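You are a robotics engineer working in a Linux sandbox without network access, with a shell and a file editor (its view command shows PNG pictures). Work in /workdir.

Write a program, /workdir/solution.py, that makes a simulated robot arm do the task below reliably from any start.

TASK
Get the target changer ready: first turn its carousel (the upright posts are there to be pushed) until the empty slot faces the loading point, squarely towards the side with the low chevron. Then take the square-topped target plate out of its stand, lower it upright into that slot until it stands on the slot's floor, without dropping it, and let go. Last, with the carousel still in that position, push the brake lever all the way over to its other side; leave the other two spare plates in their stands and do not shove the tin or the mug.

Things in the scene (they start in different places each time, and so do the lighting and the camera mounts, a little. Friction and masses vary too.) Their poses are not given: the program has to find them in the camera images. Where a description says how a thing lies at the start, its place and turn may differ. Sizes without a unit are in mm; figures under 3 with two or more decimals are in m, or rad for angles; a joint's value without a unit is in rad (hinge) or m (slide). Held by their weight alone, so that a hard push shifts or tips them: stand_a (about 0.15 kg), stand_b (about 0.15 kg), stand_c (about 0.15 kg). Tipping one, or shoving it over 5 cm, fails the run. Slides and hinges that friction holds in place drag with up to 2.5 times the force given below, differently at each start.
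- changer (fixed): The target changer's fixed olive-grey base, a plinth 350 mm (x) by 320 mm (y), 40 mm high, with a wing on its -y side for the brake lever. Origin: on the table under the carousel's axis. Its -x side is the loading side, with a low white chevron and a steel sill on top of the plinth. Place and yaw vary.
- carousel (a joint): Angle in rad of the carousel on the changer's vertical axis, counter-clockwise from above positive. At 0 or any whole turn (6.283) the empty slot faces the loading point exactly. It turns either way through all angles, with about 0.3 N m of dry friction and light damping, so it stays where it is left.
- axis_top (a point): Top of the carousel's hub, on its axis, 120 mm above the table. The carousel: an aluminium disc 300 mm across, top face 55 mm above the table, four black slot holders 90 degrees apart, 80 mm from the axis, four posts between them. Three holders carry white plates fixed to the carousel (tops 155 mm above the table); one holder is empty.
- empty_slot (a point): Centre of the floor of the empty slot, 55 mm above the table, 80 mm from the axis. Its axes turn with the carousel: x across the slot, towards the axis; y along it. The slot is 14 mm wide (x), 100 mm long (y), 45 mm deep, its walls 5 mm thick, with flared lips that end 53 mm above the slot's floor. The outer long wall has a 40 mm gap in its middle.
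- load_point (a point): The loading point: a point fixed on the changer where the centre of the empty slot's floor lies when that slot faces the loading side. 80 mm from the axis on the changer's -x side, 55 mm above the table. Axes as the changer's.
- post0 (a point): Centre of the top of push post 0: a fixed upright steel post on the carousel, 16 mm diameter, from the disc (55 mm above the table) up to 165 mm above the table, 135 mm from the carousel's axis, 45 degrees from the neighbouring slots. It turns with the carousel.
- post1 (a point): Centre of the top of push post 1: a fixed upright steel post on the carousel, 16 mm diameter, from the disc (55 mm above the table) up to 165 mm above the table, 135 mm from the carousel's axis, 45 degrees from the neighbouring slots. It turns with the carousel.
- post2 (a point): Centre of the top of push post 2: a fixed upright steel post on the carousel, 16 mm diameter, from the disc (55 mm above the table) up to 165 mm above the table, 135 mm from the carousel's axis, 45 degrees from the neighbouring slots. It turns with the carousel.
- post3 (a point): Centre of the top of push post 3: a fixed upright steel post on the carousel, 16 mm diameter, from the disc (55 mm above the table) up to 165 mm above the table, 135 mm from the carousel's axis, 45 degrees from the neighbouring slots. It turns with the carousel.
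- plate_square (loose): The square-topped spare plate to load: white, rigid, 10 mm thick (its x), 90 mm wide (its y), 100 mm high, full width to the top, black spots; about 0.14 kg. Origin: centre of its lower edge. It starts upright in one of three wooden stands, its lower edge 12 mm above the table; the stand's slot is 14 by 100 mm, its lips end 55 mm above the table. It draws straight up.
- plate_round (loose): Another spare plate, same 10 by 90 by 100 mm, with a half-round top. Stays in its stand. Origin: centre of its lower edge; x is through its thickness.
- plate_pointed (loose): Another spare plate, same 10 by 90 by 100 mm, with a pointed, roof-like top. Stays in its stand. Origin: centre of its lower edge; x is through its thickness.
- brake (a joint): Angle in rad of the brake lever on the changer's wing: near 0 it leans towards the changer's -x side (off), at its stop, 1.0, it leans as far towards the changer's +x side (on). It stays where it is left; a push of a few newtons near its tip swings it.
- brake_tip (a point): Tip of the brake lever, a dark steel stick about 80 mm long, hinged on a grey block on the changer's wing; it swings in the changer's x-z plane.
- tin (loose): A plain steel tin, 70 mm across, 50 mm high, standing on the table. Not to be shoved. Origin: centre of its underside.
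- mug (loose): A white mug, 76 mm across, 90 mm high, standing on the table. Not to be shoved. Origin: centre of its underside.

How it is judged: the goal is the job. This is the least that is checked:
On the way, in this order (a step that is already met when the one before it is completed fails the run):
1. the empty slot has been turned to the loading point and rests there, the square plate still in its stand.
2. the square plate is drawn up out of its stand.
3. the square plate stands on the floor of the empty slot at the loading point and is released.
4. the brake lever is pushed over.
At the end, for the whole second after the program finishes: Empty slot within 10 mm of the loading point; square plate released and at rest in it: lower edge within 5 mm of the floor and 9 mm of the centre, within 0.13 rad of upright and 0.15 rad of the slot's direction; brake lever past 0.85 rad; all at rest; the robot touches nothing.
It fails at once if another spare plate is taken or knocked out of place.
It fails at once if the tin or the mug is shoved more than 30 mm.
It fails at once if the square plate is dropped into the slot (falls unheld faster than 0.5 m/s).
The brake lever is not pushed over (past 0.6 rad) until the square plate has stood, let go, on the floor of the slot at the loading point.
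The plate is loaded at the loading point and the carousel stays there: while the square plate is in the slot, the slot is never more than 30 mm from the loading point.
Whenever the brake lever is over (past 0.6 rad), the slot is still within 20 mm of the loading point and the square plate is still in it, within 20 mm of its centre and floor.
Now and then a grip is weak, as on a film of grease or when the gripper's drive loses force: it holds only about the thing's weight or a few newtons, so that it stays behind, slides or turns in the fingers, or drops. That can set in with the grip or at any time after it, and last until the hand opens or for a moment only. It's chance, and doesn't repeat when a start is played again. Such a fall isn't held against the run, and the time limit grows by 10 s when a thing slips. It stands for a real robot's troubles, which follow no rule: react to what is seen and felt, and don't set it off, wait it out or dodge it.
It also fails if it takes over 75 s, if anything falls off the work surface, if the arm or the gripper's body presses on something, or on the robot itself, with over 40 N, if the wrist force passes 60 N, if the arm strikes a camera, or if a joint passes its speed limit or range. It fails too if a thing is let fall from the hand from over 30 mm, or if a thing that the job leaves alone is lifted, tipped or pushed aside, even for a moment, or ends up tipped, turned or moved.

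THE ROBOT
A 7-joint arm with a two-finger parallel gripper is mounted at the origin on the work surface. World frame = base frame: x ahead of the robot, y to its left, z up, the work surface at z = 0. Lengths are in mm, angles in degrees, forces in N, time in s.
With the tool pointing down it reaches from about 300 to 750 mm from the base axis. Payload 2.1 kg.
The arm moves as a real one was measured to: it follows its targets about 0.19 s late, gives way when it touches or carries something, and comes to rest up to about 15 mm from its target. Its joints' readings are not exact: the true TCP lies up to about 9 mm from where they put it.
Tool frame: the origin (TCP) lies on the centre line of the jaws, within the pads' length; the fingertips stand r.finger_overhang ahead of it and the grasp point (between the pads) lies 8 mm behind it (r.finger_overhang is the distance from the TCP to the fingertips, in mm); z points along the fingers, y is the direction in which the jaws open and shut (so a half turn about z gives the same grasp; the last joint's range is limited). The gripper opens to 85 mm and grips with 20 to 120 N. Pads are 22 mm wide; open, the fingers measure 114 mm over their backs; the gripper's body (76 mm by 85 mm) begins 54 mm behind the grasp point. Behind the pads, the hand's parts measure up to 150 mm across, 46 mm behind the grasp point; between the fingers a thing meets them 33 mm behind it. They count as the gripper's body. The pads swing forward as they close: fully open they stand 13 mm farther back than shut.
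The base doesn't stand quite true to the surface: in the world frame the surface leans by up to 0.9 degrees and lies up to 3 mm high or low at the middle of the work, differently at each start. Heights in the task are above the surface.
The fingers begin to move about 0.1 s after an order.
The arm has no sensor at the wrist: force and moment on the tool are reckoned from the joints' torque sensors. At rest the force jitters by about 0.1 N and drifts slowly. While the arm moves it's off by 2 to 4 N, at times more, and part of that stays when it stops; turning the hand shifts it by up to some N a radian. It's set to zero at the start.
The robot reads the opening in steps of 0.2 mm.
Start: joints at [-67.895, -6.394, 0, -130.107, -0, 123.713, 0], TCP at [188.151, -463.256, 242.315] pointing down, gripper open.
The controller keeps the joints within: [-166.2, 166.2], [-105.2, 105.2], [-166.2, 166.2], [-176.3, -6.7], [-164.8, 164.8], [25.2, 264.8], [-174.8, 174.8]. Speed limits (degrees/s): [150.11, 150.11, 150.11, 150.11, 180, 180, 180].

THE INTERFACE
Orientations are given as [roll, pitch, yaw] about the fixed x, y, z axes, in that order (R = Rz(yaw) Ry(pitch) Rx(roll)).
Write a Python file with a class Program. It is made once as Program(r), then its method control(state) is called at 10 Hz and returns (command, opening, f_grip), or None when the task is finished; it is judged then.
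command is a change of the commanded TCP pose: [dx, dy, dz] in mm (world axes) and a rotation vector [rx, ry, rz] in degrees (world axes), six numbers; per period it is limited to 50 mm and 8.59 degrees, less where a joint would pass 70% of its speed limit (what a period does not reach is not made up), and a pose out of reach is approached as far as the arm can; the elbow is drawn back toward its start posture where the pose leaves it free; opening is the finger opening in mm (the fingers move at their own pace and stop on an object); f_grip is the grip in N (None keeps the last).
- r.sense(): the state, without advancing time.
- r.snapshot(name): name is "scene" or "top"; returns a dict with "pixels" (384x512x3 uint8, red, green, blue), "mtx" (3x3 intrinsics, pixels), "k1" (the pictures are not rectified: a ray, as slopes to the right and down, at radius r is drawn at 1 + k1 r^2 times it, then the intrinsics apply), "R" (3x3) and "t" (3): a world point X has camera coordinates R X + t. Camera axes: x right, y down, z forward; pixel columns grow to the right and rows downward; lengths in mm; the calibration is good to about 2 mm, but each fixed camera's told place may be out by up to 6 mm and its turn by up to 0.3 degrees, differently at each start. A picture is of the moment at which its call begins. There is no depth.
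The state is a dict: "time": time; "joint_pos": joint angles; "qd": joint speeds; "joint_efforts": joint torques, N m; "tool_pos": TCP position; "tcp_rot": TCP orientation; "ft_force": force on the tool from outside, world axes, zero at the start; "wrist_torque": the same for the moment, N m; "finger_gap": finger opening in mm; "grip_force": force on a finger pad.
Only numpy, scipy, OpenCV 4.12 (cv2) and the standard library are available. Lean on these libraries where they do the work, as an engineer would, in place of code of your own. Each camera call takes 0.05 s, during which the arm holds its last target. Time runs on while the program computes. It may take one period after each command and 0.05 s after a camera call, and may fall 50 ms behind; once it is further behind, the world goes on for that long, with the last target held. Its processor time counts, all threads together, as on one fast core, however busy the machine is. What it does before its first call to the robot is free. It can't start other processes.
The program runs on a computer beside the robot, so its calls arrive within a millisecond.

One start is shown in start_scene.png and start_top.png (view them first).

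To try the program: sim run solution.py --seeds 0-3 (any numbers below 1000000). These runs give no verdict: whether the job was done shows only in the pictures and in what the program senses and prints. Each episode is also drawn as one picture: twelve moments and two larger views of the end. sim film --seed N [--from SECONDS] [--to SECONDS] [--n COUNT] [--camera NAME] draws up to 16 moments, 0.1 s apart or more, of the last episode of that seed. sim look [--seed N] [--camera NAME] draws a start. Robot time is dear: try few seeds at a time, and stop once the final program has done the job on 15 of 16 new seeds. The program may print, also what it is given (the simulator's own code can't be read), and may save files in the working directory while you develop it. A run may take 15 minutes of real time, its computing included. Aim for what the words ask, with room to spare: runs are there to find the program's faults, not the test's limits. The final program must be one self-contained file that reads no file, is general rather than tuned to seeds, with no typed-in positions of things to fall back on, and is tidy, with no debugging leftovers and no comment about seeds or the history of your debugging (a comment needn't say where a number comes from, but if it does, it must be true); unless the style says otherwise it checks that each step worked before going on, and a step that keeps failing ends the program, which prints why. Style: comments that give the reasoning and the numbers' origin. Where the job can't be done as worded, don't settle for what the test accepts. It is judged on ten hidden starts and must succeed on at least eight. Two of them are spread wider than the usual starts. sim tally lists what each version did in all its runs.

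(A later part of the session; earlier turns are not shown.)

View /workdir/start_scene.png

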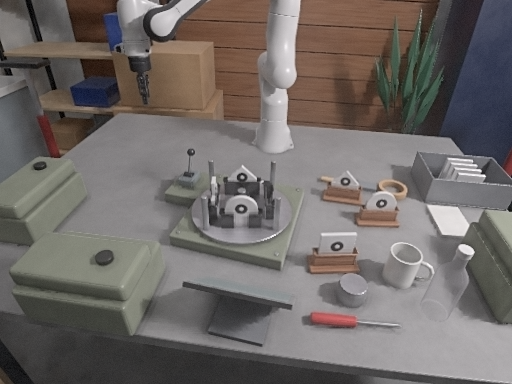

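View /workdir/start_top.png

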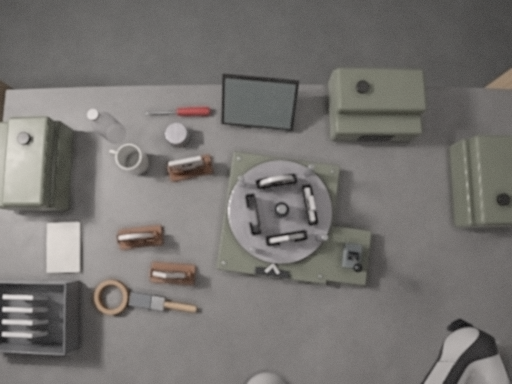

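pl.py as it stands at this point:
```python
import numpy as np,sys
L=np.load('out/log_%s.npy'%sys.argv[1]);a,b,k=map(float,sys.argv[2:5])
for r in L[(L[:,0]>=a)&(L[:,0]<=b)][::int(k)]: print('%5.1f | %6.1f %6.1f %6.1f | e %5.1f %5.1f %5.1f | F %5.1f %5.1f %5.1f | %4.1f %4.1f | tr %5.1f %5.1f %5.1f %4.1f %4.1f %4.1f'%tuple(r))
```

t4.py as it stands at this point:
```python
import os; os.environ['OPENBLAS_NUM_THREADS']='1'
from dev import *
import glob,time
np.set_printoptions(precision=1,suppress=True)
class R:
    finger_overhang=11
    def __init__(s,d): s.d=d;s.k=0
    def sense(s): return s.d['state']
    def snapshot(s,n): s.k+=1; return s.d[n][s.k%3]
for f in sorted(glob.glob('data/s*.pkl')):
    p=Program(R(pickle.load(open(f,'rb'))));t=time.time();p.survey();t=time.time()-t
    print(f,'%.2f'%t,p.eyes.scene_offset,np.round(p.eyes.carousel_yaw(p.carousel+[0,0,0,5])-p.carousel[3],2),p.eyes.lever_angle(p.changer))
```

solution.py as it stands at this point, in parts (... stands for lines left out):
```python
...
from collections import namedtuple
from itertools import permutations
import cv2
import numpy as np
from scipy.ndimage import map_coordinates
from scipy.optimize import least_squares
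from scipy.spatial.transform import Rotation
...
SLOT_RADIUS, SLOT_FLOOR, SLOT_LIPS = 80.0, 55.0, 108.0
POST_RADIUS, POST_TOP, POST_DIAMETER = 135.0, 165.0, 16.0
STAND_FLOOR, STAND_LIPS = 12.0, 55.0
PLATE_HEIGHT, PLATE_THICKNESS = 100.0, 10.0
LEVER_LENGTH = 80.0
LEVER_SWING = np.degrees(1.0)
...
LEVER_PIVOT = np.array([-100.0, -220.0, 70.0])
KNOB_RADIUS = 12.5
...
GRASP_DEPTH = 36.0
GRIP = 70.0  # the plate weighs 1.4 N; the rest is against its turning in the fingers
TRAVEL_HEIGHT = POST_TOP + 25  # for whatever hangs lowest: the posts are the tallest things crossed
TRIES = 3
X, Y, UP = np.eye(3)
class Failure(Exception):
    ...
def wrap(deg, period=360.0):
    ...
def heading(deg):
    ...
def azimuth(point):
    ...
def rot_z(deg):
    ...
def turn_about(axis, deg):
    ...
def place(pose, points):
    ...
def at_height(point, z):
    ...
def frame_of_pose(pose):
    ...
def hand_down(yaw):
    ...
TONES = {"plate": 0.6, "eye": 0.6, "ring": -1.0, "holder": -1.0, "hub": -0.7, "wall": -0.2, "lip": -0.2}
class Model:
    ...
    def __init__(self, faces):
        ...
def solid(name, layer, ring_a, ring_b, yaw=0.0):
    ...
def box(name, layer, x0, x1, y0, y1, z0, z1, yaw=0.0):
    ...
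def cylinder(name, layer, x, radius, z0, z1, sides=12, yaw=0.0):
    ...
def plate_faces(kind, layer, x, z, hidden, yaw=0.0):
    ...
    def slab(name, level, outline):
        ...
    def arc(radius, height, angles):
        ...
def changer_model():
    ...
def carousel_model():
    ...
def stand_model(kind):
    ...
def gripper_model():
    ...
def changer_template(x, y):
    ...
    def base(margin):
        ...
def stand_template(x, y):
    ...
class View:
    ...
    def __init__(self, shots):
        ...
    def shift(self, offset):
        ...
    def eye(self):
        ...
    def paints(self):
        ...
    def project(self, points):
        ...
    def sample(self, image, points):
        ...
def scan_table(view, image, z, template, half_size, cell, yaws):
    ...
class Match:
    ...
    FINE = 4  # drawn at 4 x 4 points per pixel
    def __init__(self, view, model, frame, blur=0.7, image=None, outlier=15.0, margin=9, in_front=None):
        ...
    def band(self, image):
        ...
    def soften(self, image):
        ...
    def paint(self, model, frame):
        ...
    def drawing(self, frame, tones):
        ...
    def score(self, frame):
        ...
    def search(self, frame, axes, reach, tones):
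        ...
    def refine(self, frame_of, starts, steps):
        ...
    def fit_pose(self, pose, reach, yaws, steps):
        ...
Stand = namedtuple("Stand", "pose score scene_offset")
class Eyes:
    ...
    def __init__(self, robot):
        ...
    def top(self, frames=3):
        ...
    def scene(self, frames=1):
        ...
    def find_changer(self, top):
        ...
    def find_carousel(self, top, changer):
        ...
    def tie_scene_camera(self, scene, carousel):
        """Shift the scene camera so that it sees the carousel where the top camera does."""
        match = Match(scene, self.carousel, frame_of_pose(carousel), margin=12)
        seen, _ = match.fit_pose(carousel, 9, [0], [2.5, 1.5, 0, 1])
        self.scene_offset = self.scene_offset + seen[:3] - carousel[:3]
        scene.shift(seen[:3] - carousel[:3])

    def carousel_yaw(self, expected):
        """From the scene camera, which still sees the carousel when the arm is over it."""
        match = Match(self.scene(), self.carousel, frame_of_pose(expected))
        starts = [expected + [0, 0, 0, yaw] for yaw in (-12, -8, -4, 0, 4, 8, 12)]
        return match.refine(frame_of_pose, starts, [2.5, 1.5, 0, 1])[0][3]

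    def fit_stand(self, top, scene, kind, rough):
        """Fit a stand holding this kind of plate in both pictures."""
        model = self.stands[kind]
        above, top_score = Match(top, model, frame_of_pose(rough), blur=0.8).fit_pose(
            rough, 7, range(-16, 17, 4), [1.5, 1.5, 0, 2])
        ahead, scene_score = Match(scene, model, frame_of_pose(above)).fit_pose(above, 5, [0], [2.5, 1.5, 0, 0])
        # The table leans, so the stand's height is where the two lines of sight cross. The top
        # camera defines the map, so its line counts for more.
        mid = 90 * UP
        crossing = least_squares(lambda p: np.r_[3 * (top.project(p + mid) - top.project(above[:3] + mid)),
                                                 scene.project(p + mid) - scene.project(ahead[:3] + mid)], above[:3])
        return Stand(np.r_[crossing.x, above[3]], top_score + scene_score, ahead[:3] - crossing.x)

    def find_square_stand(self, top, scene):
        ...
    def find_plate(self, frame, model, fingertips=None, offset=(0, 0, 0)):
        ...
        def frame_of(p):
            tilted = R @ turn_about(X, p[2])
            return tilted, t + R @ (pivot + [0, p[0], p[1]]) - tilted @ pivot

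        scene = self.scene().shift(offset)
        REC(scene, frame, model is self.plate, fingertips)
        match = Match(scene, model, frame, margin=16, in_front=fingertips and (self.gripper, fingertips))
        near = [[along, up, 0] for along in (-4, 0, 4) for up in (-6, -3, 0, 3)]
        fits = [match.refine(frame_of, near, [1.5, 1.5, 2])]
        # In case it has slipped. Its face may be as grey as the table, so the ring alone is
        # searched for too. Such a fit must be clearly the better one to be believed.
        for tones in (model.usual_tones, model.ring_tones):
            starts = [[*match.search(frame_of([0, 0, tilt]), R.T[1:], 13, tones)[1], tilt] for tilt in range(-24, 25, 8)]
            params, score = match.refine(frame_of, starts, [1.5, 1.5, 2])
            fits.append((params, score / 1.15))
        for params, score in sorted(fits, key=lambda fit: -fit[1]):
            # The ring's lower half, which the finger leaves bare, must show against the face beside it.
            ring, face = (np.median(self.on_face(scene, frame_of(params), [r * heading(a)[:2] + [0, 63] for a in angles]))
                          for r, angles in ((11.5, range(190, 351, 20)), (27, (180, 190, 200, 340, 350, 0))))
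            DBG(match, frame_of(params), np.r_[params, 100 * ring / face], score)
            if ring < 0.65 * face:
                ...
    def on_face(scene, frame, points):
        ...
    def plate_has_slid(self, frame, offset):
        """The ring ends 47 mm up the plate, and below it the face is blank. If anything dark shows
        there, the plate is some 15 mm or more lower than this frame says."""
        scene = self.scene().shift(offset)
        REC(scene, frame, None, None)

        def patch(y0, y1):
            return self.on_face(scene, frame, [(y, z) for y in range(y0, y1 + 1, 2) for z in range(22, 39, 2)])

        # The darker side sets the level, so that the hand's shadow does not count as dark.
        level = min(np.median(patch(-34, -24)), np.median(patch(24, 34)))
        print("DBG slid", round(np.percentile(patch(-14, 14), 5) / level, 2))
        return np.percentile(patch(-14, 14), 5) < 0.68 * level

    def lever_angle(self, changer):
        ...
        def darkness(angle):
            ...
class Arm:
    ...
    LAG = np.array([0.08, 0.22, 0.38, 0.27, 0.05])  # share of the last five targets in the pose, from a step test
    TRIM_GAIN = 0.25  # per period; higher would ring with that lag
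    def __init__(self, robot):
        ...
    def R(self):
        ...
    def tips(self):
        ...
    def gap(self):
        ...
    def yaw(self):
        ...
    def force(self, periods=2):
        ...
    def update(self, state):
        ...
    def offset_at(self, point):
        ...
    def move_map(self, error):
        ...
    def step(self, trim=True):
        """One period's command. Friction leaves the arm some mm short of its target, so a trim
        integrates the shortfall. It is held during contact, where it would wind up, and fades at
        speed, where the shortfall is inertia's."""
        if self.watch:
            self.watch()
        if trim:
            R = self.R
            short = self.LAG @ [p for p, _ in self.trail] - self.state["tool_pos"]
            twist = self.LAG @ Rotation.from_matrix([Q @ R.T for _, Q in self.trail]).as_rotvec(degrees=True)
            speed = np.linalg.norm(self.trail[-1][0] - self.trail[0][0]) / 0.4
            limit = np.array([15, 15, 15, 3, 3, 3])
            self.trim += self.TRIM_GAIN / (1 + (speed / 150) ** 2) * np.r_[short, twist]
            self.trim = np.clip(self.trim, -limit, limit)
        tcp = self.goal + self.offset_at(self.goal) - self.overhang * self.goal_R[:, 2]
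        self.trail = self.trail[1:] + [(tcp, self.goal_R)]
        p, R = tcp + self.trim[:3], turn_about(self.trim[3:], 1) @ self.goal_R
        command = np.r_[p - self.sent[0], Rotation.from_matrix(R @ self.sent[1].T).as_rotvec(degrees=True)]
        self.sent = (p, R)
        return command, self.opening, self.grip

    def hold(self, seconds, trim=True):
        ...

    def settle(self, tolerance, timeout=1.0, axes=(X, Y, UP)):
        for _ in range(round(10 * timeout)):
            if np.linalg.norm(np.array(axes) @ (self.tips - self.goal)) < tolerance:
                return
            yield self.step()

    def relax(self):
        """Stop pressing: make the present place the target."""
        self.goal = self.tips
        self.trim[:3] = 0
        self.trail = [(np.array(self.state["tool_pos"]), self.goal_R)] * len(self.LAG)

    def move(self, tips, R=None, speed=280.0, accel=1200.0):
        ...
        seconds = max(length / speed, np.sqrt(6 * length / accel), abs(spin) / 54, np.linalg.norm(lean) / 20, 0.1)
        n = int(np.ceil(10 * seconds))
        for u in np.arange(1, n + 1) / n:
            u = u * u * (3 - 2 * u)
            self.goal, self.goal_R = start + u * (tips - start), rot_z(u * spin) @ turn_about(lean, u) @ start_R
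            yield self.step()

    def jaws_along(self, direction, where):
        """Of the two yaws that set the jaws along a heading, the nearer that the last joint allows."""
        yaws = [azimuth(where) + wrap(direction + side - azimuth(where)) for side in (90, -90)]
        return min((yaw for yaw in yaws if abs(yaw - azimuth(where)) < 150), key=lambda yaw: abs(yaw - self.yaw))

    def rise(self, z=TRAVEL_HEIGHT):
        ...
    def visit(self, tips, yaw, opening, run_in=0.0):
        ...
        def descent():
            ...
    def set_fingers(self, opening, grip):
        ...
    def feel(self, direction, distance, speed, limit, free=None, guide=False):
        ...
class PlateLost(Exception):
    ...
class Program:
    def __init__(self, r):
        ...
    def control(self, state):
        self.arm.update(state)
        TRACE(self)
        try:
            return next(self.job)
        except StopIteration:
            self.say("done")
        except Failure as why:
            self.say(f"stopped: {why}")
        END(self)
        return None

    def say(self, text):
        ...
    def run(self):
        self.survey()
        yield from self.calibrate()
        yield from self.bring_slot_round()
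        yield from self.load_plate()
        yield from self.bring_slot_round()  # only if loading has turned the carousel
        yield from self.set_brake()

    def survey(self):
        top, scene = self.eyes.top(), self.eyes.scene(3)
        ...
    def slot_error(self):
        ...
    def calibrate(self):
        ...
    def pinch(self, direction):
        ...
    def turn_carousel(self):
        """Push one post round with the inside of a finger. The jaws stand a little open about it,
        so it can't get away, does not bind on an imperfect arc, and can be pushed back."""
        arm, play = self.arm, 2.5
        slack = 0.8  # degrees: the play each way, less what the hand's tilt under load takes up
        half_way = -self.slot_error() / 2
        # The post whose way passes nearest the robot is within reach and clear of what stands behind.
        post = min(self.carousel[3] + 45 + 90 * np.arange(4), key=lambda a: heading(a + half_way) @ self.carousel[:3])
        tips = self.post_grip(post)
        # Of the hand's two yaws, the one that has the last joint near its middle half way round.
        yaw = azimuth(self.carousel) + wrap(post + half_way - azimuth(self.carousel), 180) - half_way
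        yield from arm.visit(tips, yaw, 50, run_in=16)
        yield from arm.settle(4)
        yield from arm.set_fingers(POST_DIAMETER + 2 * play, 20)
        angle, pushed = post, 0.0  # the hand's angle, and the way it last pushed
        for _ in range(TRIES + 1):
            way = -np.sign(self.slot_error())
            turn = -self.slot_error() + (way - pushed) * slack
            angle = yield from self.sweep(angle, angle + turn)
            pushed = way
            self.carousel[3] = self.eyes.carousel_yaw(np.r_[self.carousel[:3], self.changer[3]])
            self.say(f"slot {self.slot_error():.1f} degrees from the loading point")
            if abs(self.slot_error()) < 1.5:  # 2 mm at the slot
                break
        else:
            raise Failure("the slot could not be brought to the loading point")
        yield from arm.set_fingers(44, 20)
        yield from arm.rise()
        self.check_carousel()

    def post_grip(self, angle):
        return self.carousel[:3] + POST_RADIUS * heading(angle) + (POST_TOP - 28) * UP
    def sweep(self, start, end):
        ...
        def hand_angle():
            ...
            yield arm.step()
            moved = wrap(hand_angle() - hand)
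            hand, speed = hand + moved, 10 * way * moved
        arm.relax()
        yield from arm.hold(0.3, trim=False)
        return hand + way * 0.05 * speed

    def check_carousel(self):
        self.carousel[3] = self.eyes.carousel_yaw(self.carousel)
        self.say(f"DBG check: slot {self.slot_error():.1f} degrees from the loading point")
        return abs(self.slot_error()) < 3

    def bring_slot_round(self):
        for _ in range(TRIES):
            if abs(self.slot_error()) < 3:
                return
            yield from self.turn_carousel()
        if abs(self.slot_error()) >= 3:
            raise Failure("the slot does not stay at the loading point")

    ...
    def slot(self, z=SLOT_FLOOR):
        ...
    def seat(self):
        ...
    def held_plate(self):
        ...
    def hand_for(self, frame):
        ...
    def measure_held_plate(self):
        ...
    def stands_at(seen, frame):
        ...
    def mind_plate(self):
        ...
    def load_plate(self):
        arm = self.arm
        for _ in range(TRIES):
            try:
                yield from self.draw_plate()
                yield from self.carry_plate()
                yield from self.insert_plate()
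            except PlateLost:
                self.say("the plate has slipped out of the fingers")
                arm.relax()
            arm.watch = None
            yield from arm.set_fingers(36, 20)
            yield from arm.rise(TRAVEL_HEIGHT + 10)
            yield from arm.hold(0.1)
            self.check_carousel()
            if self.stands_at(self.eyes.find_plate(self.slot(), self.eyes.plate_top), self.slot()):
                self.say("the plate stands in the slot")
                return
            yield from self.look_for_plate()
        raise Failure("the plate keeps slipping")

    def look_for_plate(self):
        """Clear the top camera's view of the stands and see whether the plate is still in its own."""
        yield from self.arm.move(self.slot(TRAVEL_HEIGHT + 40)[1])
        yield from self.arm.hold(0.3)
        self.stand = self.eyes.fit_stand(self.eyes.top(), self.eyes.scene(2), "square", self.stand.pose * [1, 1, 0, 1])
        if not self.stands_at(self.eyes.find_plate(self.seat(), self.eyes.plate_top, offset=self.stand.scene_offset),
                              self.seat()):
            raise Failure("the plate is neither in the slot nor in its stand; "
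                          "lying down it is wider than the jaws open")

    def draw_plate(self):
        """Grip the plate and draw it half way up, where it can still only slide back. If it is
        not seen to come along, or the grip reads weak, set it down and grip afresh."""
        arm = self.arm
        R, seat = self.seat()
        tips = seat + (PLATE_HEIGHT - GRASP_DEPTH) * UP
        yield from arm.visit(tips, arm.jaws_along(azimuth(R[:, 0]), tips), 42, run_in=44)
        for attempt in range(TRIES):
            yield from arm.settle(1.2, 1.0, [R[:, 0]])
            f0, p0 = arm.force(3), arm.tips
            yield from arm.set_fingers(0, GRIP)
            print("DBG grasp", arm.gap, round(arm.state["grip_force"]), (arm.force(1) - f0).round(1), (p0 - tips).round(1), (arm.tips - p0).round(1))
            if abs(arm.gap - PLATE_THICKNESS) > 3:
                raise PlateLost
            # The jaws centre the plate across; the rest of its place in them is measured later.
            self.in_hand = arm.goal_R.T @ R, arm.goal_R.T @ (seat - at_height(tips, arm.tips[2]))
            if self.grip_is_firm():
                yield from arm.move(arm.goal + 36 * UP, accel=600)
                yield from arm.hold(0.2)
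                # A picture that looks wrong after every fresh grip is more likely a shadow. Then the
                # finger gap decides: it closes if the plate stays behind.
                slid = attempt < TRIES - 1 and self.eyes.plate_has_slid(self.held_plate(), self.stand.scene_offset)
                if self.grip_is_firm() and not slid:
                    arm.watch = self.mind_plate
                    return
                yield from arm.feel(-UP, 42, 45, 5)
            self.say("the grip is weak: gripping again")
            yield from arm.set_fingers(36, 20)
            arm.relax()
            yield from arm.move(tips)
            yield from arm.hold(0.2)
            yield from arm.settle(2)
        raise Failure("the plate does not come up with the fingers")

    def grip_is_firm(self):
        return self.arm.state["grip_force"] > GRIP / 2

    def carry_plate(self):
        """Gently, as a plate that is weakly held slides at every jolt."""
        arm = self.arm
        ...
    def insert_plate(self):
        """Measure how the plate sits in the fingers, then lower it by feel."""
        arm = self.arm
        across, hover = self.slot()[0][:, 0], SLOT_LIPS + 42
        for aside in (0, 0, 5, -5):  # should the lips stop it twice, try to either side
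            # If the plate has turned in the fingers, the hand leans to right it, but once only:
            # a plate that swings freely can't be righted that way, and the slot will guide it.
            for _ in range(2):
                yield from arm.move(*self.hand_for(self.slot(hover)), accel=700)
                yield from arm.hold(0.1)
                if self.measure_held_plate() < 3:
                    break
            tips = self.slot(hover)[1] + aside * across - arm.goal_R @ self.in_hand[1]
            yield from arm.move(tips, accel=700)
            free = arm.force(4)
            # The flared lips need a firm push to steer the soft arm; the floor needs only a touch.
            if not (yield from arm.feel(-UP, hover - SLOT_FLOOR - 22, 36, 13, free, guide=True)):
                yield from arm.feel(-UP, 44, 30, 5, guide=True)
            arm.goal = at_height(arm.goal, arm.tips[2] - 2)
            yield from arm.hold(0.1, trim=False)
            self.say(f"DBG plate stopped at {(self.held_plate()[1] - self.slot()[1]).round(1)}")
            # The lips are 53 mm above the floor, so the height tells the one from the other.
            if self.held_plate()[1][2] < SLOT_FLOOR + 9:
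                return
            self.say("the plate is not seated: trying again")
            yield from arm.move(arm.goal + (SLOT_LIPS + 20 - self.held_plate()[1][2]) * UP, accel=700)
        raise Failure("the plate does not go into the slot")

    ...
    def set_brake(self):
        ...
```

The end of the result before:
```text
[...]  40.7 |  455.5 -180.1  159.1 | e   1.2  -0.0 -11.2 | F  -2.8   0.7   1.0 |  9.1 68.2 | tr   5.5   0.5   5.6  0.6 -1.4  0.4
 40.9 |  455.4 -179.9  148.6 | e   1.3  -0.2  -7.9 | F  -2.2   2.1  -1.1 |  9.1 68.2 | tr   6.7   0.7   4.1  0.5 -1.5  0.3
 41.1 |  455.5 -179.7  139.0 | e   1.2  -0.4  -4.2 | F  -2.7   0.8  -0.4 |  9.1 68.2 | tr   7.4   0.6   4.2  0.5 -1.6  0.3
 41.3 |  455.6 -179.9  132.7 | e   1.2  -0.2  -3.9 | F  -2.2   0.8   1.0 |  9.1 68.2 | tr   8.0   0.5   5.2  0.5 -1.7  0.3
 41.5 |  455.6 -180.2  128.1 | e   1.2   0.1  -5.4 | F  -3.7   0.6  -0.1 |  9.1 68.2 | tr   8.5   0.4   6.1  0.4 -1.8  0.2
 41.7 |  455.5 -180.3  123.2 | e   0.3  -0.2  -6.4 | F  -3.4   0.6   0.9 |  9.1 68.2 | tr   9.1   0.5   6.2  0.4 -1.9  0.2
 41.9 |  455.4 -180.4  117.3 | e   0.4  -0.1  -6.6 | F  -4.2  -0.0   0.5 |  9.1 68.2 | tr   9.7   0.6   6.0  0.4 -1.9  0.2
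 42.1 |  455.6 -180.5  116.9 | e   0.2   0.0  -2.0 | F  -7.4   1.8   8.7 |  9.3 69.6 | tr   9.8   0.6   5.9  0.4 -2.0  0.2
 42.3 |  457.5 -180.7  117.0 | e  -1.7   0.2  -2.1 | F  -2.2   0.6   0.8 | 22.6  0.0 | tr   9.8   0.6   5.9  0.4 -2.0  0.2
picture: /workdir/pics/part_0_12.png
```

```bash
cd /workdir; python3 - <<'E'
import re
s=open('solution.py').read()
def rep(a,b,n=1):
    global s
    assert s.count(a)>=1,a
    s=s.replace(a,b)
a=s.index("    def draw_plate"); b=s.index("    def grip_is_firm")
s=s[:a]+'''    def draw_plate(self):
        """Grip the plate and draw it part of the way up, where it can still only slide back. If it
        is not seen to come along, or the grip reads weak, set it down and grip afresh."""
        arm = self.arm
        R, seat = self.seat()
        tips = seat + (PLATE_HEIGHT - GRASP_DEPTH) * UP
        for attempt in range(TRIES):
            yield from arm.visit(tips, arm.jaws_along(azimuth(R[:, 0]), tips), 42, run_in=44)
            yield from arm.settle(1.2, 1.0, [R[:, 0]])
            yield from arm.set_fingers(0, GRIP)
            arm.watch = self.mind_plate
            # The jaws centre the plate across; the rest of its place in them is measured later.
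            self.in_hand = arm.goal_R.T @ R, arm.goal_R.T @ (seat - at_height(tips, arm.tips[2]))
            if self.grip_is_firm():
                arm.trim_for_lifting()
                yield from arm.move(arm.goal + 27 * UP, accel=600)
                yield from arm.hold(0.2)
                # A picture that looks wrong after every fresh grip is more likely a shadow. Then the
                # finger gap decides: it closes if the plate stays behind.
                slid = attempt < TRIES - 1 and self.eyes.plate_has_slid(self.held_plate(), self.stand.scene_offset)
                if self.grip_is_firm() and not slid:
                    return
                yield from arm.feel(-UP, 38, 45, 5)
                arm.relax()
            self.say("the grip is weak: gripping again")
            arm.watch = None
            yield from arm.set_fingers(42, 20)
        raise Failure("the gripper does not grip firmly")

'''+s[b:]
rep('''    def relax(self):''','''    def trim_for_lifting(self):
        """From lowering to lifting, the joints' friction reverses and would carry the hand outward.
        This is the change that the trim was seen to make by itself, made at once."""
        outward = azimuth(self.goal)
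        self.trim += np.r_[-6 * heading(outward) + 5 * UP, 1.5 * heading(outward + 90)]

    def relax(self):''')
rep('''        command = np.r_[p - self.sent[0], Rotation.from_matrix(R @ self.sent[1].T).as_rotvec(degrees=True)]
        self.sent = (p, R)
        return command, self.opening, self.grip''','''        shift, turn = p - self.sent[0], Rotation.from_matrix(R @ self.sent[1].T).as_rotvec(degrees=True)
        # Kept within a period's limits (50 mm, 8.59 degrees), so that all that is sent takes effect.
        shift, turn = shift / max(1, np.linalg.norm(shift) / 49), turn / max(1, np.linalg.norm(turn) / 8.5)
        self.sent = (self.sent[0] + shift, turn_about(turn, 1) @ self.sent[1])
        return np.r_[shift, turn], self.opening, self.grip''')
rep('''        # Of the hand's two yaws, the one that has the last joint near its middle half way round.
        yaw = azimuth(self.carousel) + wrap(post + half_way - azimuth(self.carousel), 180) - half_way
        yield from arm.visit(tips, yaw, 50, run_in=16)''','''        yield from arm.visit(tips, arm.jaws_along(post + 90, tips, 2 * half_way), 50, run_in=16)''')
a=s.index("    def jaws_along"); b=s.index("    def rise")
s=s[:a]+'''    def jaws_along(self, direction, where, then_turn=0.0):
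        """Of the two yaws that set the jaws along a heading, the nearer that the last joint allows,
        also after a further turn. The joint goes to 175 degrees; 145 leaves room for the arm to swing."""
        def cost(yaw):
            joint = np.array([0, then_turn]) + yaw - azimuth(where)
            return max(abs(joint).max(), 145), abs(yaw - self.yaw)

        return min((azimuth(where) + wrap(direction + side - azimuth(where)) for side in (90, -90)), key=cost)

'''+s[b:]
rep('''range(22, 39, 2)''','range(30, 41, 2)');rep("np.percentile(patch(-14, 14), 5) <","np.percentile(patch(-14, 14), 20) <")
rep("            if ring < 0.65 * face:","            if ring < 0.65 * face and score > 110:  # in trials, true fits scored over 180 and false ones under 90")
a=s.index("    def carousel_yaw"); b=s.index("    def fit_stand")
s=s[:a]+'''    def carousel_yaw(self, expected, spread):
        """From the scene camera, which still sees the carousel when the arm is over it."""
        match = Match(self.scene(), self.carousel, frame_of_pose(expected))
        starts = [expected + [0, 0, 0, yaw] for yaw in range(-spread, spread + 1, 4)]
        return match.refine(frame_of_pose, starts, [2.5, 1.5, 0, 1])[0][3]

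'''+s[b:]
rep('''            self.carousel[3] = self.eyes.carousel_yaw(np.r_[self.carousel[:3], self.changer[3]])
            self.say(f"slot {self.slot_error():.1f} degrees from the loading point")
''','''            self.carousel[3] = self.eyes.carousel_yaw(self.changer, 12)
''')
rep('''        else:
            raise Failure("the slot could not be brought to the loading point")
''','')
rep('''        yield from arm.rise()
        self.check_carousel()
''','''        yield from arm.rise()
        # Looking all round also shows if the fingers missed the post.
        self.carousel[3] = self.eyes.carousel_yaw(self.changer, 180)
        self.say(f"the slot is {self.slot_error():.1f} degrees from the loading point")
''')
a=s.index("    def check_carousel"); b=s.index("    def bring_slot_round")
s=s[:a]+s[b:]
rep('''            self.check_carousel()
            if self.stands_at(self.eyes.find_plate(self.slot(), self.eyes.plate_top), self.slot()):
''','''            if self.plate_is_loaded():
''')
rep('''    def look_for_plate''','''    def plate_is_loaded(self):
        self.carousel[3] = self.eyes.carousel_yaw(self.carousel, 12)
        return self.stands_at(self.eyes.find_plate(self.slot(), self.eyes.plate_top), self.slot())

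    def look_for_plate''')
rep('''        yield from self.set_brake()
''','''        yield from self.set_brake()
        if not self.plate_is_loaded() or abs(self.slot_error()) > 4:
            raise Failure("the plate or the carousel has moved since the loading")
''')
rep('self.say("done")','self.say(f"done; the slot is {self.slot_error():.1f} degrees from the loading point")')
rep("the slot does not stay at the loading point","the slot could not be brought to rest at the loading point")
rep('''            # The lips are 53 mm above the floor, so the height tells the one from the other.
            if self.held_plate()[1][2] < SLOT_FLOOR + 9:
                return
            self.say("the plate is not seated: trying again")''','''            # The lips are 53 mm above the floor, so the height tells the one from the other.
            height = self.held_plate()[1][2] - SLOT_FLOOR
            self.say(f"the plate has stopped {height:.1f} mm above the slot's floor")
            if height < 9:
                return''')
s=''.join(l for l in s.splitlines(True) if not re.search(r'DBG|REC\(|TRACE\(|END\(',l))
open('solution.py','w').write(s)
s=open('dbg_tail.py').read()
s+='''
_c = Program.control
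def control(self, st):
    r = _c(self, st); TRACE(self)
    if r is None: END(self)
    return r
Program.control = control
_s = Program.survey
def survey(self):
    self.DBG0 = self.eyes.top(), self.eyes.scene(3); _s(self); self.DBG0[1].shift(self.eyes.scene_offset)
Program.survey = survey
'''
open('dbg_tail.py','w').write(s)
s=open('t4.py').read()
s=s.replace("from dev","from solution").replace("import glob","import pickle,glob").replace("np.round(p.eyes.carousel_yaw(p.carousel+[0,0,0,5])-p.carousel[3],2)","np.round(wrap(p.eyes.carousel_yaw(p.changer,180)-p.carousel[3]),2)")
open('t4.py','w').write(s)
E
python3 t4.py | grep data; (cat solution.py dbg_tail.py inj1.py | sed 's/^ERR.*//'; echo ERR=-9) > dev1.py;  sim run dev1.py --seeds 14; cat solution.py dbg_tail.py > dev.py; sim run dev.py --seeds 15-18
```

```text
data/s00.pkl 0.83 [-16.7  -3.7   0. ] -0.05 5.0
data/s01.pkl 0.78 [14.5 -5.4  0. ] 0.16 3.0
data/s02.pkl 0.75 [5.4 8.4 0. ] 0.02 4.0
data/s03.pkl 0.92 [6.9 6.7 0. ] -0.2 3.0
data/s04.pkl 0.84 [-6.6 -2.9  0. ] 0.24 5.0
data/s05.pkl 0.80 [ 8.7 -2.4  0. ] 0.33 2.0
data/s06.pkl 0.73 [1.6 1.5 0. ] -0.04 0.0
data/s07.pkl 0.77 [-2.1  4.3  0. ] -0.16 5.0
data/s08.pkl 0.81 [9.3 5.  0. ] -0.06 1.0
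data/s09.pkl 0.71 [-6.3  1.5  0. ] -0.0 0.0
data/s10.pkl 0.74 [1.6 5.4 0. ] 0.32 0.0
data/s11.pkl 0.78 [ 7.2 -2.1  0. ] -0.01 5.0
seed 14: ran (53.26 s, 1.21 s of it while the program computed)
  peaks (forces smoothed over 0.04 s; joint_speed as a share of its limit): {'wrist_N': 16.42, 'joint_speed': 0.49}
  printed:
      0.0 s  changer at [ 530.8 -130.3    0.    -3.2], slot 141.1 degrees from the loading point, square plate at [668.5 259.    1.2   7.2]
     11.9 s  the arm reads [  2.  -10.9  -1.1] off the map
     22.5 s  the slot is 0.2 degrees from the loading point
     29.7 s  the grip is weak: gripping again
     42.4 s  the plate has stopped 4.8 mm above the slot's floor
     43.5 s  the plate stands in the slot
     51.4 s  brake lever at 0.99 rad
     51.4 s  done; the slot is 0.1 degrees from the loading point
    DBG top slot err 0.7
    DBG stand moved (across, along) [-5.3  0.1]
    DBG stand moved (across, along) [-5.5  0. ]
    DBG tag 5308
seed 14 drawn, picture: /workdir/pics/film_29_14.png
1 run
seed 15: ran (44.21 s, 1.61 s of it while the program computed)
  peaks (forces smoothed over 0.04 s; joint_speed as a share of its limit): {'wrist_N': 14.58, 'joint_speed': 0.6}
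  printed:
      0.0 s  changer at [ 597.7 -100.3    0.     2.3], slot 133.5 degrees from the loading point, square plate at [448.8 314.9   3.4 -11.6]
     12.3 s  the arm reads [  1.3 -11.   -4.4] off the map
     19.9 s  the slot is 0.0 degrees from the loading point
     33.6 s  the plate has stopped -0.6 mm above the slot's floor
     34.7 s  the plate stands in the slot
     42.3 s  brake lever at 0.98 rad
     42.3 s  done; the slot is -0.0 degrees from the loading point
    DBG top slot err 0.4
    DBG stand moved (across, along) [-0.2 -0.1]
    DBG stand moved (across, along) [-0.6  0.2]
    DBG tag 5977
seed 16: ran (43.73 s, 1.53 s of it while the program computed)
  peaks (forces smoothed over 0.04 s; joint_speed as a share of its limit): {'wrist_N': 11.0, 'joint_speed': 0.45}
  printed:
      0.0 s  changer at [ 538.  -194.1    0.     1.1], slot -51.6 degrees from the loading point, square plate at [509.8 283.3  -0.4  16. ]
     11.6 s  the arm reads [ 2.9 -1.2  3.3] off the map
     19.1 s  the slot is 0.3 degrees from the loading point
     33.4 s  the plate has stopped 0.4 mm above the slot's floor
     34.5 s  the plate stands in the slot
     41.9 s  brake lever at 0.99 rad
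     41.9 s  done; the slot is 0.4 degrees from the loading point
    DBG top slot err 0.6
    DBG stand moved (across, along) [-5.6  0.5]
    DBG stand moved (across, along) [-5.7  0.1]
    DBG tag 5380
seed 17: ran (43.6 s, 2.2 s of it while the program computed)
  peaks (forces smoothed over 0.04 s; joint_speed as a share of its limit): {'wrist_N': 16.19, 'joint_speed': 0.54}
  printed:
      0.0 s  changer at [588.7 -15.    0.   -9.5], slot -99.9 degrees from the loading point, square plate at [376.7 260.6   1.7 -22.1]
     12.5 s  the arm reads [  7.9 -13.   -1.4] off the map
     19.5 s  the slot is 1.2 degrees from the loading point
     33.2 s  the plate has stopped -0.0 mm above the slot's floor
     34.3 s  the plate stands in the slot
     41.7 s  brake lever at 0.96 rad
     41.7 s  done; the slot is 1.2 degrees from the loading point
    DBG top slot err 0.9
    DBG stand moved (across, along) [-0.1  0. ]
    DBG stand moved (across, along) [0.2 0.2]
    DBG tag 5887
seed 18: ran (46.21 s, 1.81 s of it while the program computed)
  peaks (forces smoothed over 0.04 s; joint_speed as a share of its limit): {'wrist_N': 14.7, 'joint_speed': 0.63}
  printed:
      0.0 s  changer at [ 528.  -220.7    0.   -11.9], slot 135.6 degrees from the loading point, square plate at [471.6 130.7   1.4 -25.3]
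     11.8 s  the arm reads [ -2.6 -10.1  -0.5] off the map
     22.6 s  the slot is -0.8 degrees from the loading point
     35.5 s  the plate has stopped 0.4 mm above the slot's floor
     36.6 s  the plate stands in the slot
     44.3 s  brake lever at 0.98 rad
     44.3 s  done; the slot is -1.0 degrees from the loading point
    DBG top slot err 89.8
    DBG stand moved (across, along) [-0.3  0.1]
    DBG stand moved (across, along) [-0.4 -0. ]
    DBG tag 5280
seed 15 drawn, picture: /workdir/pics/film_33_15.png
seed 16 drawn, picture: /workdir/pics/film_33_16.png
seed 17 drawn, picture: /workdir/pics/film_33_17.png
seed 18 drawn, picture: /workdir/pics/film_33_18.png
4 run
```

```bash
cd /workdir; python3 pl.py 5380 23 27.5 1; echo; python3 pl.py 5977 24 27.5 2; echo; python3 pl.py 5308 32 35.5 2
```

View /workdir/pics/film_33_18.png

```text
 23.0 |  510.7  282.7  123.1 | e  -0.9   0.6 -11.5 | F  -0.2   4.2   1.0 | 42.0  0.0 | tr   4.7   1.1   1.4 -0.9 -0.9 -0.2
 23.1 |  511.4  283.6  117.5 | e  -1.6  -0.3  -9.8 | F  -0.4   4.2   1.1 | 42.0  0.0 | tr   4.3   1.0   1.9 -0.8 -1.2 -0.2
 23.2 |  511.9  284.0  114.3 | e  -2.1  -0.7 -10.7 | F  -0.1   3.7   1.2 | 42.0  0.0 | tr   3.8   0.9   2.2 -0.7 -1.4 -0.2
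 23.3 |  512.1  284.1  112.0 | e  -2.3  -0.8 -12.4 | F   1.1   3.6   0.2 | 42.0  0.0 | tr   3.2   0.7   2.1 -0.6 -1.5 -0.2
 23.4 |  511.9  283.9  109.4 | e  -2.1  -0.6 -13.8 | F   0.6   3.1   2.0 | 42.0  0.0 | tr   2.7   0.5   1.7 -0.6 -1.5 -0.2
 23.5 |  511.3  283.5  106.2 | e  -1.5  -0.2 -14.6 | F  -0.2   2.8   0.8 | 42.0  0.0 | tr   2.4   0.5   1.1 -0.5 -1.5 -0.2
 23.6 |  510.6  283.0  102.3 | e  -0.8   0.3 -14.7 | F   0.7   3.9   0.6 | 42.0  0.0 | tr   2.2   0.5   0.5 -0.5 -1.5 -0.3
 23.7 |  510.1  282.5   98.0 | e  -0.2   0.8 -14.3 | F  -0.3   3.9   2.1 | 42.0  0.0 | tr   2.1   0.7  -0.1 -0.4 -1.4 -0.3
 23.8 |  509.7  282.1   93.3 | e   0.1   1.2 -13.7 | F   0.5   4.0   1.0 | 42.0  0.0 | tr   2.2   1.0  -0.4 -0.3 -1.3 -0.3
 23.9 |  509.6  281.9   88.6 | e   0.3   1.4 -13.0 | F  -0.9   4.8   0.3 | 42.0  0.0 | tr   2.3   1.3  -0.7 -0.3 -1.3 -0.3
 24.0 |  509.6  281.8   84.0 | e   0.2   1.5  -8.4 | F  -0.5   3.8   0.5 | 42.0  0.0 | tr   2.3   1.6  -0.7 -0.2 -1.2 -0.3
 24.1 |  509.8  281.7   79.6 | e   0.0   1.6  -4.0 | F  -0.7   2.9   1.5 | 42.0  0.0 | tr   2.3   2.0  -0.7 -0.1 -1.1 -0.3
 24.2 |  509.8  281.6   76.1 | e   0.1   1.7  -0.4 | F  -0.4   4.2   0.9 | 42.0  0.0 | tr   2.3   2.0  -0.7 -0.1 -1.1 -0.3
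 24.3 |  509.7  281.4   74.4 | e   0.1   1.9   1.2 | F  -0.1   3.6   1.0 | 42.0  0.0 | tr   2.3   2.0  -0.7 -0.1 -1.1 -0.3
 24.4 |  509.9  281.2   74.2 | e  -0.1   2.1   1.5 | F  -0.6   4.2   0.8 | 28.8  0.0 | tr   2.3   2.0  -0.7 -0.1 -1.1 -0.3
 24.5 |  510.2  281.2   74.1 | e  -0.4   2.1   1.5 | F  -0.6   4.2   0.9 | 13.7  0.0 | tr   2.3   2.0  -0.7 -0.1 -1.1 -0.3
 24.6 |  510.7  281.4   74.0 | e  -0.8   1.9   1.7 | F  -0.9   3.9   1.4 |  9.1 70.5 | tr   2.3   2.0  -0.7 -0.1 -1.1 -0.3
 24.7 |  510.7  281.4   73.9 | e  -0.8   1.9   3.7 | F  -1.4   3.4   3.9 |  9.1 70.9 | tr  -3.1  -0.5   4.8 -0.7  0.3 -0.3
 24.8 |  510.7  281.5   73.9 | e  -0.9   1.8   8.7 | F  -1.2   3.6   3.3 |  9.1 70.9 | tr  -3.3  -0.1   5.2 -0.5  0.4 -0.3
 24.9 |  510.5  281.6   74.0 | e  -0.7   1.7  15.1 | F  -0.5   3.8  -0.1 |  9.1 70.1 | tr  -3.4   0.3   5.8 -0.4  0.6 -0.2
 25.0 |  509.6  281.9   74.4 | e   0.2   1.4  21.2 | F  -1.3   3.3  -1.7 |  9.1 70.0 | tr  -3.4   0.7   6.9 -0.3  0.6 -0.1
 25.1 |  508.8  282.5   76.7 | e   1.1   0.8  23.9 | F  -0.2   4.2  -2.2 |  9.1 70.0 | tr  -3.2   0.8   8.4 -0.2  0.6  0.0
 25.2 |  508.8  283.2   82.2 | e   1.0   0.1  20.5 | F  -0.1   3.3  -2.5 |  9.1 70.0 | tr  -3.0   0.8   9.9 -0.2  0.5  0.2
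 25.3 |  509.5  283.7   89.8 | e   0.3  -0.4  12.9 | F  -1.1   3.7  -1.9 |  9.1 70.0 | tr  -2.9   0.7  11.1 -0.1  0.5  0.3
 25.4 |  510.1  283.9   97.2 | e  -0.3  -0.6   5.4 | F  -1.2   4.0  -1.1 |  9.1 70.0 | tr  -3.0   0.6  11.5 -0.1  0.5  0.4
 25.5 |  510.4  283.9  102.5 | e  -0.5  -0.6   3.2 | F   0.5   4.4  -1.9 |  9.1 70.0 | tr  -3.1   0.4  11.3 -0.1  0.5  0.5
 25.7 |  510.5  283.8  105.2 | e  -0.7  -0.5   8.7 | F  -0.2   4.2  -2.0 |  9.1 70.0 | tr  -3.2   0.3  10.7 -0.1  0.5  0.5
 25.8 |  510.2  283.6  105.2 | e  -0.4  -0.3  21.1 | F  -0.2   4.2  -2.3 |  9.1 70.0 | tr  -3.3   0.2  10.4 -0.1  0.5  0.5
 25.9 |  509.7  283.2  106.7 | e   0.1   0.1  35.2 | F  -0.7   4.3  -3.2 |  9.1 70.0 | tr  -3.3   0.2  10.7 -0.0  0.5  0.6
 26.0 |  509.6  282.9  112.5 | e   0.2   0.4  47.1 | F   0.4   4.7  -2.6 |  9.1 70.0 | tr  -3.3   0.3  11.3 -0.0  0.5  0.6
 26.1 |  510.2  283.0  123.9 | e  -0.4   0.3  54.4 | F  -1.1   4.0  -3.7 |  9.1 70.0 | tr  -3.4   0.3  11.8  0.0  0.4  0.5
 26.2 |  511.1  283.2  140.4 | e  -1.3   0.1  56.6 | F   0.1   3.5  -3.0 |  9.1 70.0 | tr  -3.5   0.4  12.1  0.0  0.4  0.5
 26.3 |  511.7  283.4  160.3 | e  -1.9  -0.1  54.5 | F  -0.0   3.5  -1.9 |  9.1 70.0 | tr  -3.7   0.3  12.1  0.1  0.4  0.5
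 26.4 |  511.8  283.4  181.4 | e  -2.0  -0.1  48.9 | F  -0.2   5.0  -1.6 |  9.1 70.0 | tr  -3.9   0.3  11.8  0.1  0.4  0.6
 26.5 |  511.4  283.3  201.9 | e  -1.5   0.0  40.9 | F  -0.5   3.4  -1.3 |  9.1 70.0 | tr  -4.1   0.3  11.2  0.1  0.4  0.6
 26.6 |  510.7  283.0  220.4 | e  -0.9   0.3  30.6 | F  -1.1   4.6  -1.2 |  9.1 70.0 | tr  -4.2   0.4  10.4  0.1  0.4  0.6
 26.7 |  510.1  282.8  235.8 | e  -0.3   0.5  18.2 | F  -0.5   5.0  -0.6 |  9.1 70.0 | tr  -4.2   0.4   9.4  0.1  0.5  0.6
 26.8 |  509.7  282.6  247.2 | e  -0.2  -2.5   6.8 | F  -0.2   3.7  -0.9 |  9.1 70.0 | tr  -4.2   0.6   8.2  0.2  0.5  0.6
 26.9 |  509.5  282.6  253.8 | e  -1.0 -11.5   0.2 | F   1.2   4.7  -0.3 |  9.1 70.0 | tr  -4.1   0.7   7.1  0.2  0.6  0.6
 27.0 |  509.5  281.9  255.4 | e  -2.5 -25.1  -1.5 | F   0.1   4.4  -0.6 |  9.1 70.0 | tr  -4.0   0.7   6.4  0.2  0.7  0.6
 27.1 |  510.2  278.6  254.8 | e  -5.3 -40.9  -0.9 | F  -0.2   4.4  -1.0 |  9.1 70.0 | tr  -4.2   0.4   6.2  0.2  0.7  0.6
 27.2 |  511.5  271.0  253.0 | e  -9.1 -56.3   0.8 | F  -1.4   5.1  -0.1 |  9.1 70.0 | tr  -4.8   0.0   6.4  0.3  0.7  0.6
 27.3 |  511.7  257.6  250.7 | e -12.1 -69.3   2.9 | F  -0.6   6.1  -0.9 |  9.1 70.0 | tr  -5.3  -0.3   6.7  0.3  0.6  0.6
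 27.4 |  510.7  238.0  249.6 | e -14.3 -79.0   3.9 | F  -0.3   5.7  -1.6 |  9.1 70.0 | tr  -5.9  -0.5   7.1  0.4  0.5  0.6
 27.5 |  508.7  212.9  250.1 | e -15.7 -85.3   3.3 | F  -0.2   5.7  -2.0 |  9.1 70.0 | tr  -6.3  -0.5   7.3  0.4  0.4  0.6

 24.0 |  448.2  314.3   92.4 | e   0.7   0.6 -13.0 | F  -0.1   0.0   1.3 | 42.0  0.0 | tr   3.4   2.1  -0.4  0.2 -1.5 -0.2
 24.2 |  448.3  314.4   83.5 | e   0.5   0.5  -4.1 | F  -0.3  -0.7   1.7 | 42.0  0.0 | tr   3.7   2.4  -0.5  0.2 -1.5 -0.2
 24.4 |  448.1  314.1   78.2 | e   0.7   0.8   1.3 | F  -1.4   0.5   1.8 | 42.0  0.0 | tr   3.7   2.4  -0.5  0.2 -1.5 -0.2
 24.6 |  448.4  313.9   77.9 | e   0.4   1.0   1.5 | F  -1.3  -0.1   1.1 | 13.7  0.1 | tr   3.7   2.4  -0.5  0.2 -1.5 -0.2
 24.8 |  448.8  314.0   77.9 | e   0.0   0.9   3.5 | F  -1.2  -0.1   3.7 |  9.1 68.9 | tr  -1.2  -0.8   4.9 -0.6 -0.2 -0.2
 25.0 |  448.9  314.1   78.1 | e  -0.1   0.8  14.9 | F  -0.0   0.3   0.7 |  9.1 68.5 | tr  -1.2  -0.4   5.9 -0.5 -0.1 -0.2
 25.2 |  448.7  313.0   80.7 | e   0.1   1.9  23.7 | F   0.8   1.0  -1.1 |  9.1 68.2 | tr  -1.1   0.3   8.3 -0.2  0.0 -0.3
 25.4 |  450.2  313.2   93.6 | e  -1.4   1.7  12.8 | F   0.1  -0.6  -1.2 |  9.1 68.2 | tr  -1.5   1.1  10.9  0.1  0.1 -0.2
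 25.6 |  450.4  314.4  106.1 | e  -1.6   0.5   3.2 | F   0.4  -0.7  -1.2 |  9.1 68.2 | tr  -2.2   1.5  11.3  0.3  0.2  0.0
 25.9 |  449.5  315.3  109.0 | e  -0.6  -0.4  20.4 | F  -0.3  -0.1  -1.3 |  9.1 68.2 | tr  -2.6   1.3  10.3  0.5  0.4  0.3
 26.1 |  449.0  314.5  116.1 | e  -0.2   0.4  45.8 | F   0.8  -0.1  -1.8 |  9.1 68.2 | tr  -2.7   1.4  11.1  0.5  0.4  0.4
 26.2 |  450.2  314.8  143.0 | e  -1.4   0.1  55.5 | F   1.2  -0.0  -1.1 |  9.1 68.2 | tr  -2.9   1.5  12.0  0.6  0.3  0.5
 26.4 |  450.9  315.3  182.7 | e  -2.1  -0.4  48.2 | F   0.9  -0.8  -0.2 |  9.1 68.2 | tr  -3.4   1.4  11.7  0.7  0.3  0.5
 26.6 |  450.0  314.9  220.8 | e  -1.2   0.0  30.3 | F   0.4  -1.0  -0.0 |  9.1 68.2 | tr  -3.7   1.4  10.4  0.7  0.3  0.5
 26.9 |  448.9  314.3  247.1 | e   0.4  -2.4   6.9 | F   0.6   0.2  -0.3 |  9.1 68.2 | tr  -3.7   1.6   8.4  0.7  0.4  0.5
 27.1 |  448.7  313.4  255.4 | e   4.3 -23.9  -1.5 | F  -0.2  -0.0  -0.3 |  9.1 68.2 | tr  -3.6   1.7   6.6  0.8  0.6  0.6
 27.2 |  453.1  303.0  253.9 | e   6.5 -53.4  -0.1 | F  -0.4   1.8  -0.5 |  9.1 68.2 | tr  -3.9   1.2   6.4  0.8  0.6  0.5
 27.4 |  461.4  272.5  250.3 | e   6.9 -75.4   3.2 | F  -1.4   1.1   0.6 |  9.1 68.2 | tr  -4.8   0.6   6.9  0.9  0.6  0.5

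 32.0 |  665.4  258.2  120.9 | e   3.0   0.8  -7.7 | F  -0.2   0.8  -0.4 | 42.0  0.0 | tr   6.8   5.6   3.1  0.9 -0.5  0.5
 32.2 |  668.7  259.4  115.9 | e  -0.2  -0.4 -10.7 | F  -1.3  -0.6   0.2 | 42.0  0.0 | tr   7.0   5.6   4.3  1.0 -0.9  0.5
 32.4 |  671.5  260.5  113.2 | e  -3.0  -1.5 -16.0 | F  -0.8   0.2  -0.4 | 42.0  0.0 | tr   5.9   5.0   3.0  1.0 -1.0  0.5
 32.6 |  672.0  260.7  105.2 | e  -3.5  -1.7 -16.0 | F  -0.4   1.1  -0.1 | 42.0  0.0 | tr   4.3   4.2   0.9  0.9 -1.0  0.5
 32.8 |  670.5  260.1   94.3 | e  -2.1  -1.1 -13.1 | F  -0.5   0.1  -1.0 | 42.0  0.0 | tr   3.2   3.6   0.1  0.9 -0.9  0.5
 33.0 |  669.0  259.4   84.6 | e  -0.6  -0.4  -7.4 | F   0.3   0.6  -0.9 | 42.0  0.0 | tr   2.8   3.4   0.2  0.9 -0.9  0.5
 33.2 |  668.2  259.0   77.6 | e   0.3   0.0  -0.4 | F   0.2   0.6  -1.0 | 42.0  0.0 | tr   2.8   3.4   0.5  0.8 -0.9  0.5
 33.4 |  668.2  258.9   76.6 | e   0.2   0.1   0.6 | F  -0.1   0.7  -1.1 | 28.8  0.0 | tr   2.8   3.4   0.5  0.8 -0.9  0.5
 33.6 |  668.7  259.1   76.8 | e  -0.3  -0.1   0.4 | F  -0.3   0.1  -1.8 |  9.1 69.6 | tr   2.8   3.4   0.5  0.8 -0.9  0.5
 33.8 |  668.7  259.1   76.8 | e  -0.2  -0.1   7.4 | F  -0.6   0.1  -0.9 |  9.1 69.6 | tr  -2.9   1.2   5.7  0.3  0.5  0.5
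 34.0 |  668.6  259.0   77.0 | e  -0.1  -0.0  20.2 | F  -0.5   0.0  -2.5 |  9.1 69.5 | tr  -3.0   1.1   6.8  0.3  0.6  0.5
 34.2 |  668.1  258.6   83.0 | e   0.4   0.4  21.2 | F   1.1   1.3  -3.4 |  9.1 69.5 | tr  -2.8   1.3  10.0  0.3  0.5  0.5
 34.4 |  668.9  258.8   97.6 | e  -0.4   0.2   6.6 | F   2.0   0.2  -2.4 |  9.1 69.5 | tr  -2.9   1.4  12.2  0.3  0.5  0.5
 34.7 |  668.8  258.9  106.0 | e  -0.3   0.1   8.5 | F   0.4   0.2  -3.2 |  9.1 69.5 | tr  -3.1   1.5  11.7  0.4  0.5  0.5
 34.9 |  668.3  258.7  107.6 | e   0.2   0.3  31.7 | F   0.5  -0.1  -3.5 |  9.1 69.5 | tr  -3.0   1.6  11.9  0.4  0.5  0.5
 35.1 |  668.9  258.7  123.9 | e  -0.5   0.3  45.1 | F   0.1   0.2  -3.5 |  9.1 69.5 | tr  -3.1   1.7  12.9  0.5  0.4  0.5
 35.3 |  669.7  258.8  155.7 | e  -1.2   0.2  38.1 | F   0.0   0.1  -3.0 |  9.1 69.5 | tr  -3.4   1.8  12.9  0.5  0.4  0.5
 35.5 |  669.0  258.6  187.5 | e  -0.6   0.4  16.7 | F  -0.4   0.5  -2.0 |  9.1 69.5 | tr  -3.6   1.9  11.3  0.5  0.5  0.5
```

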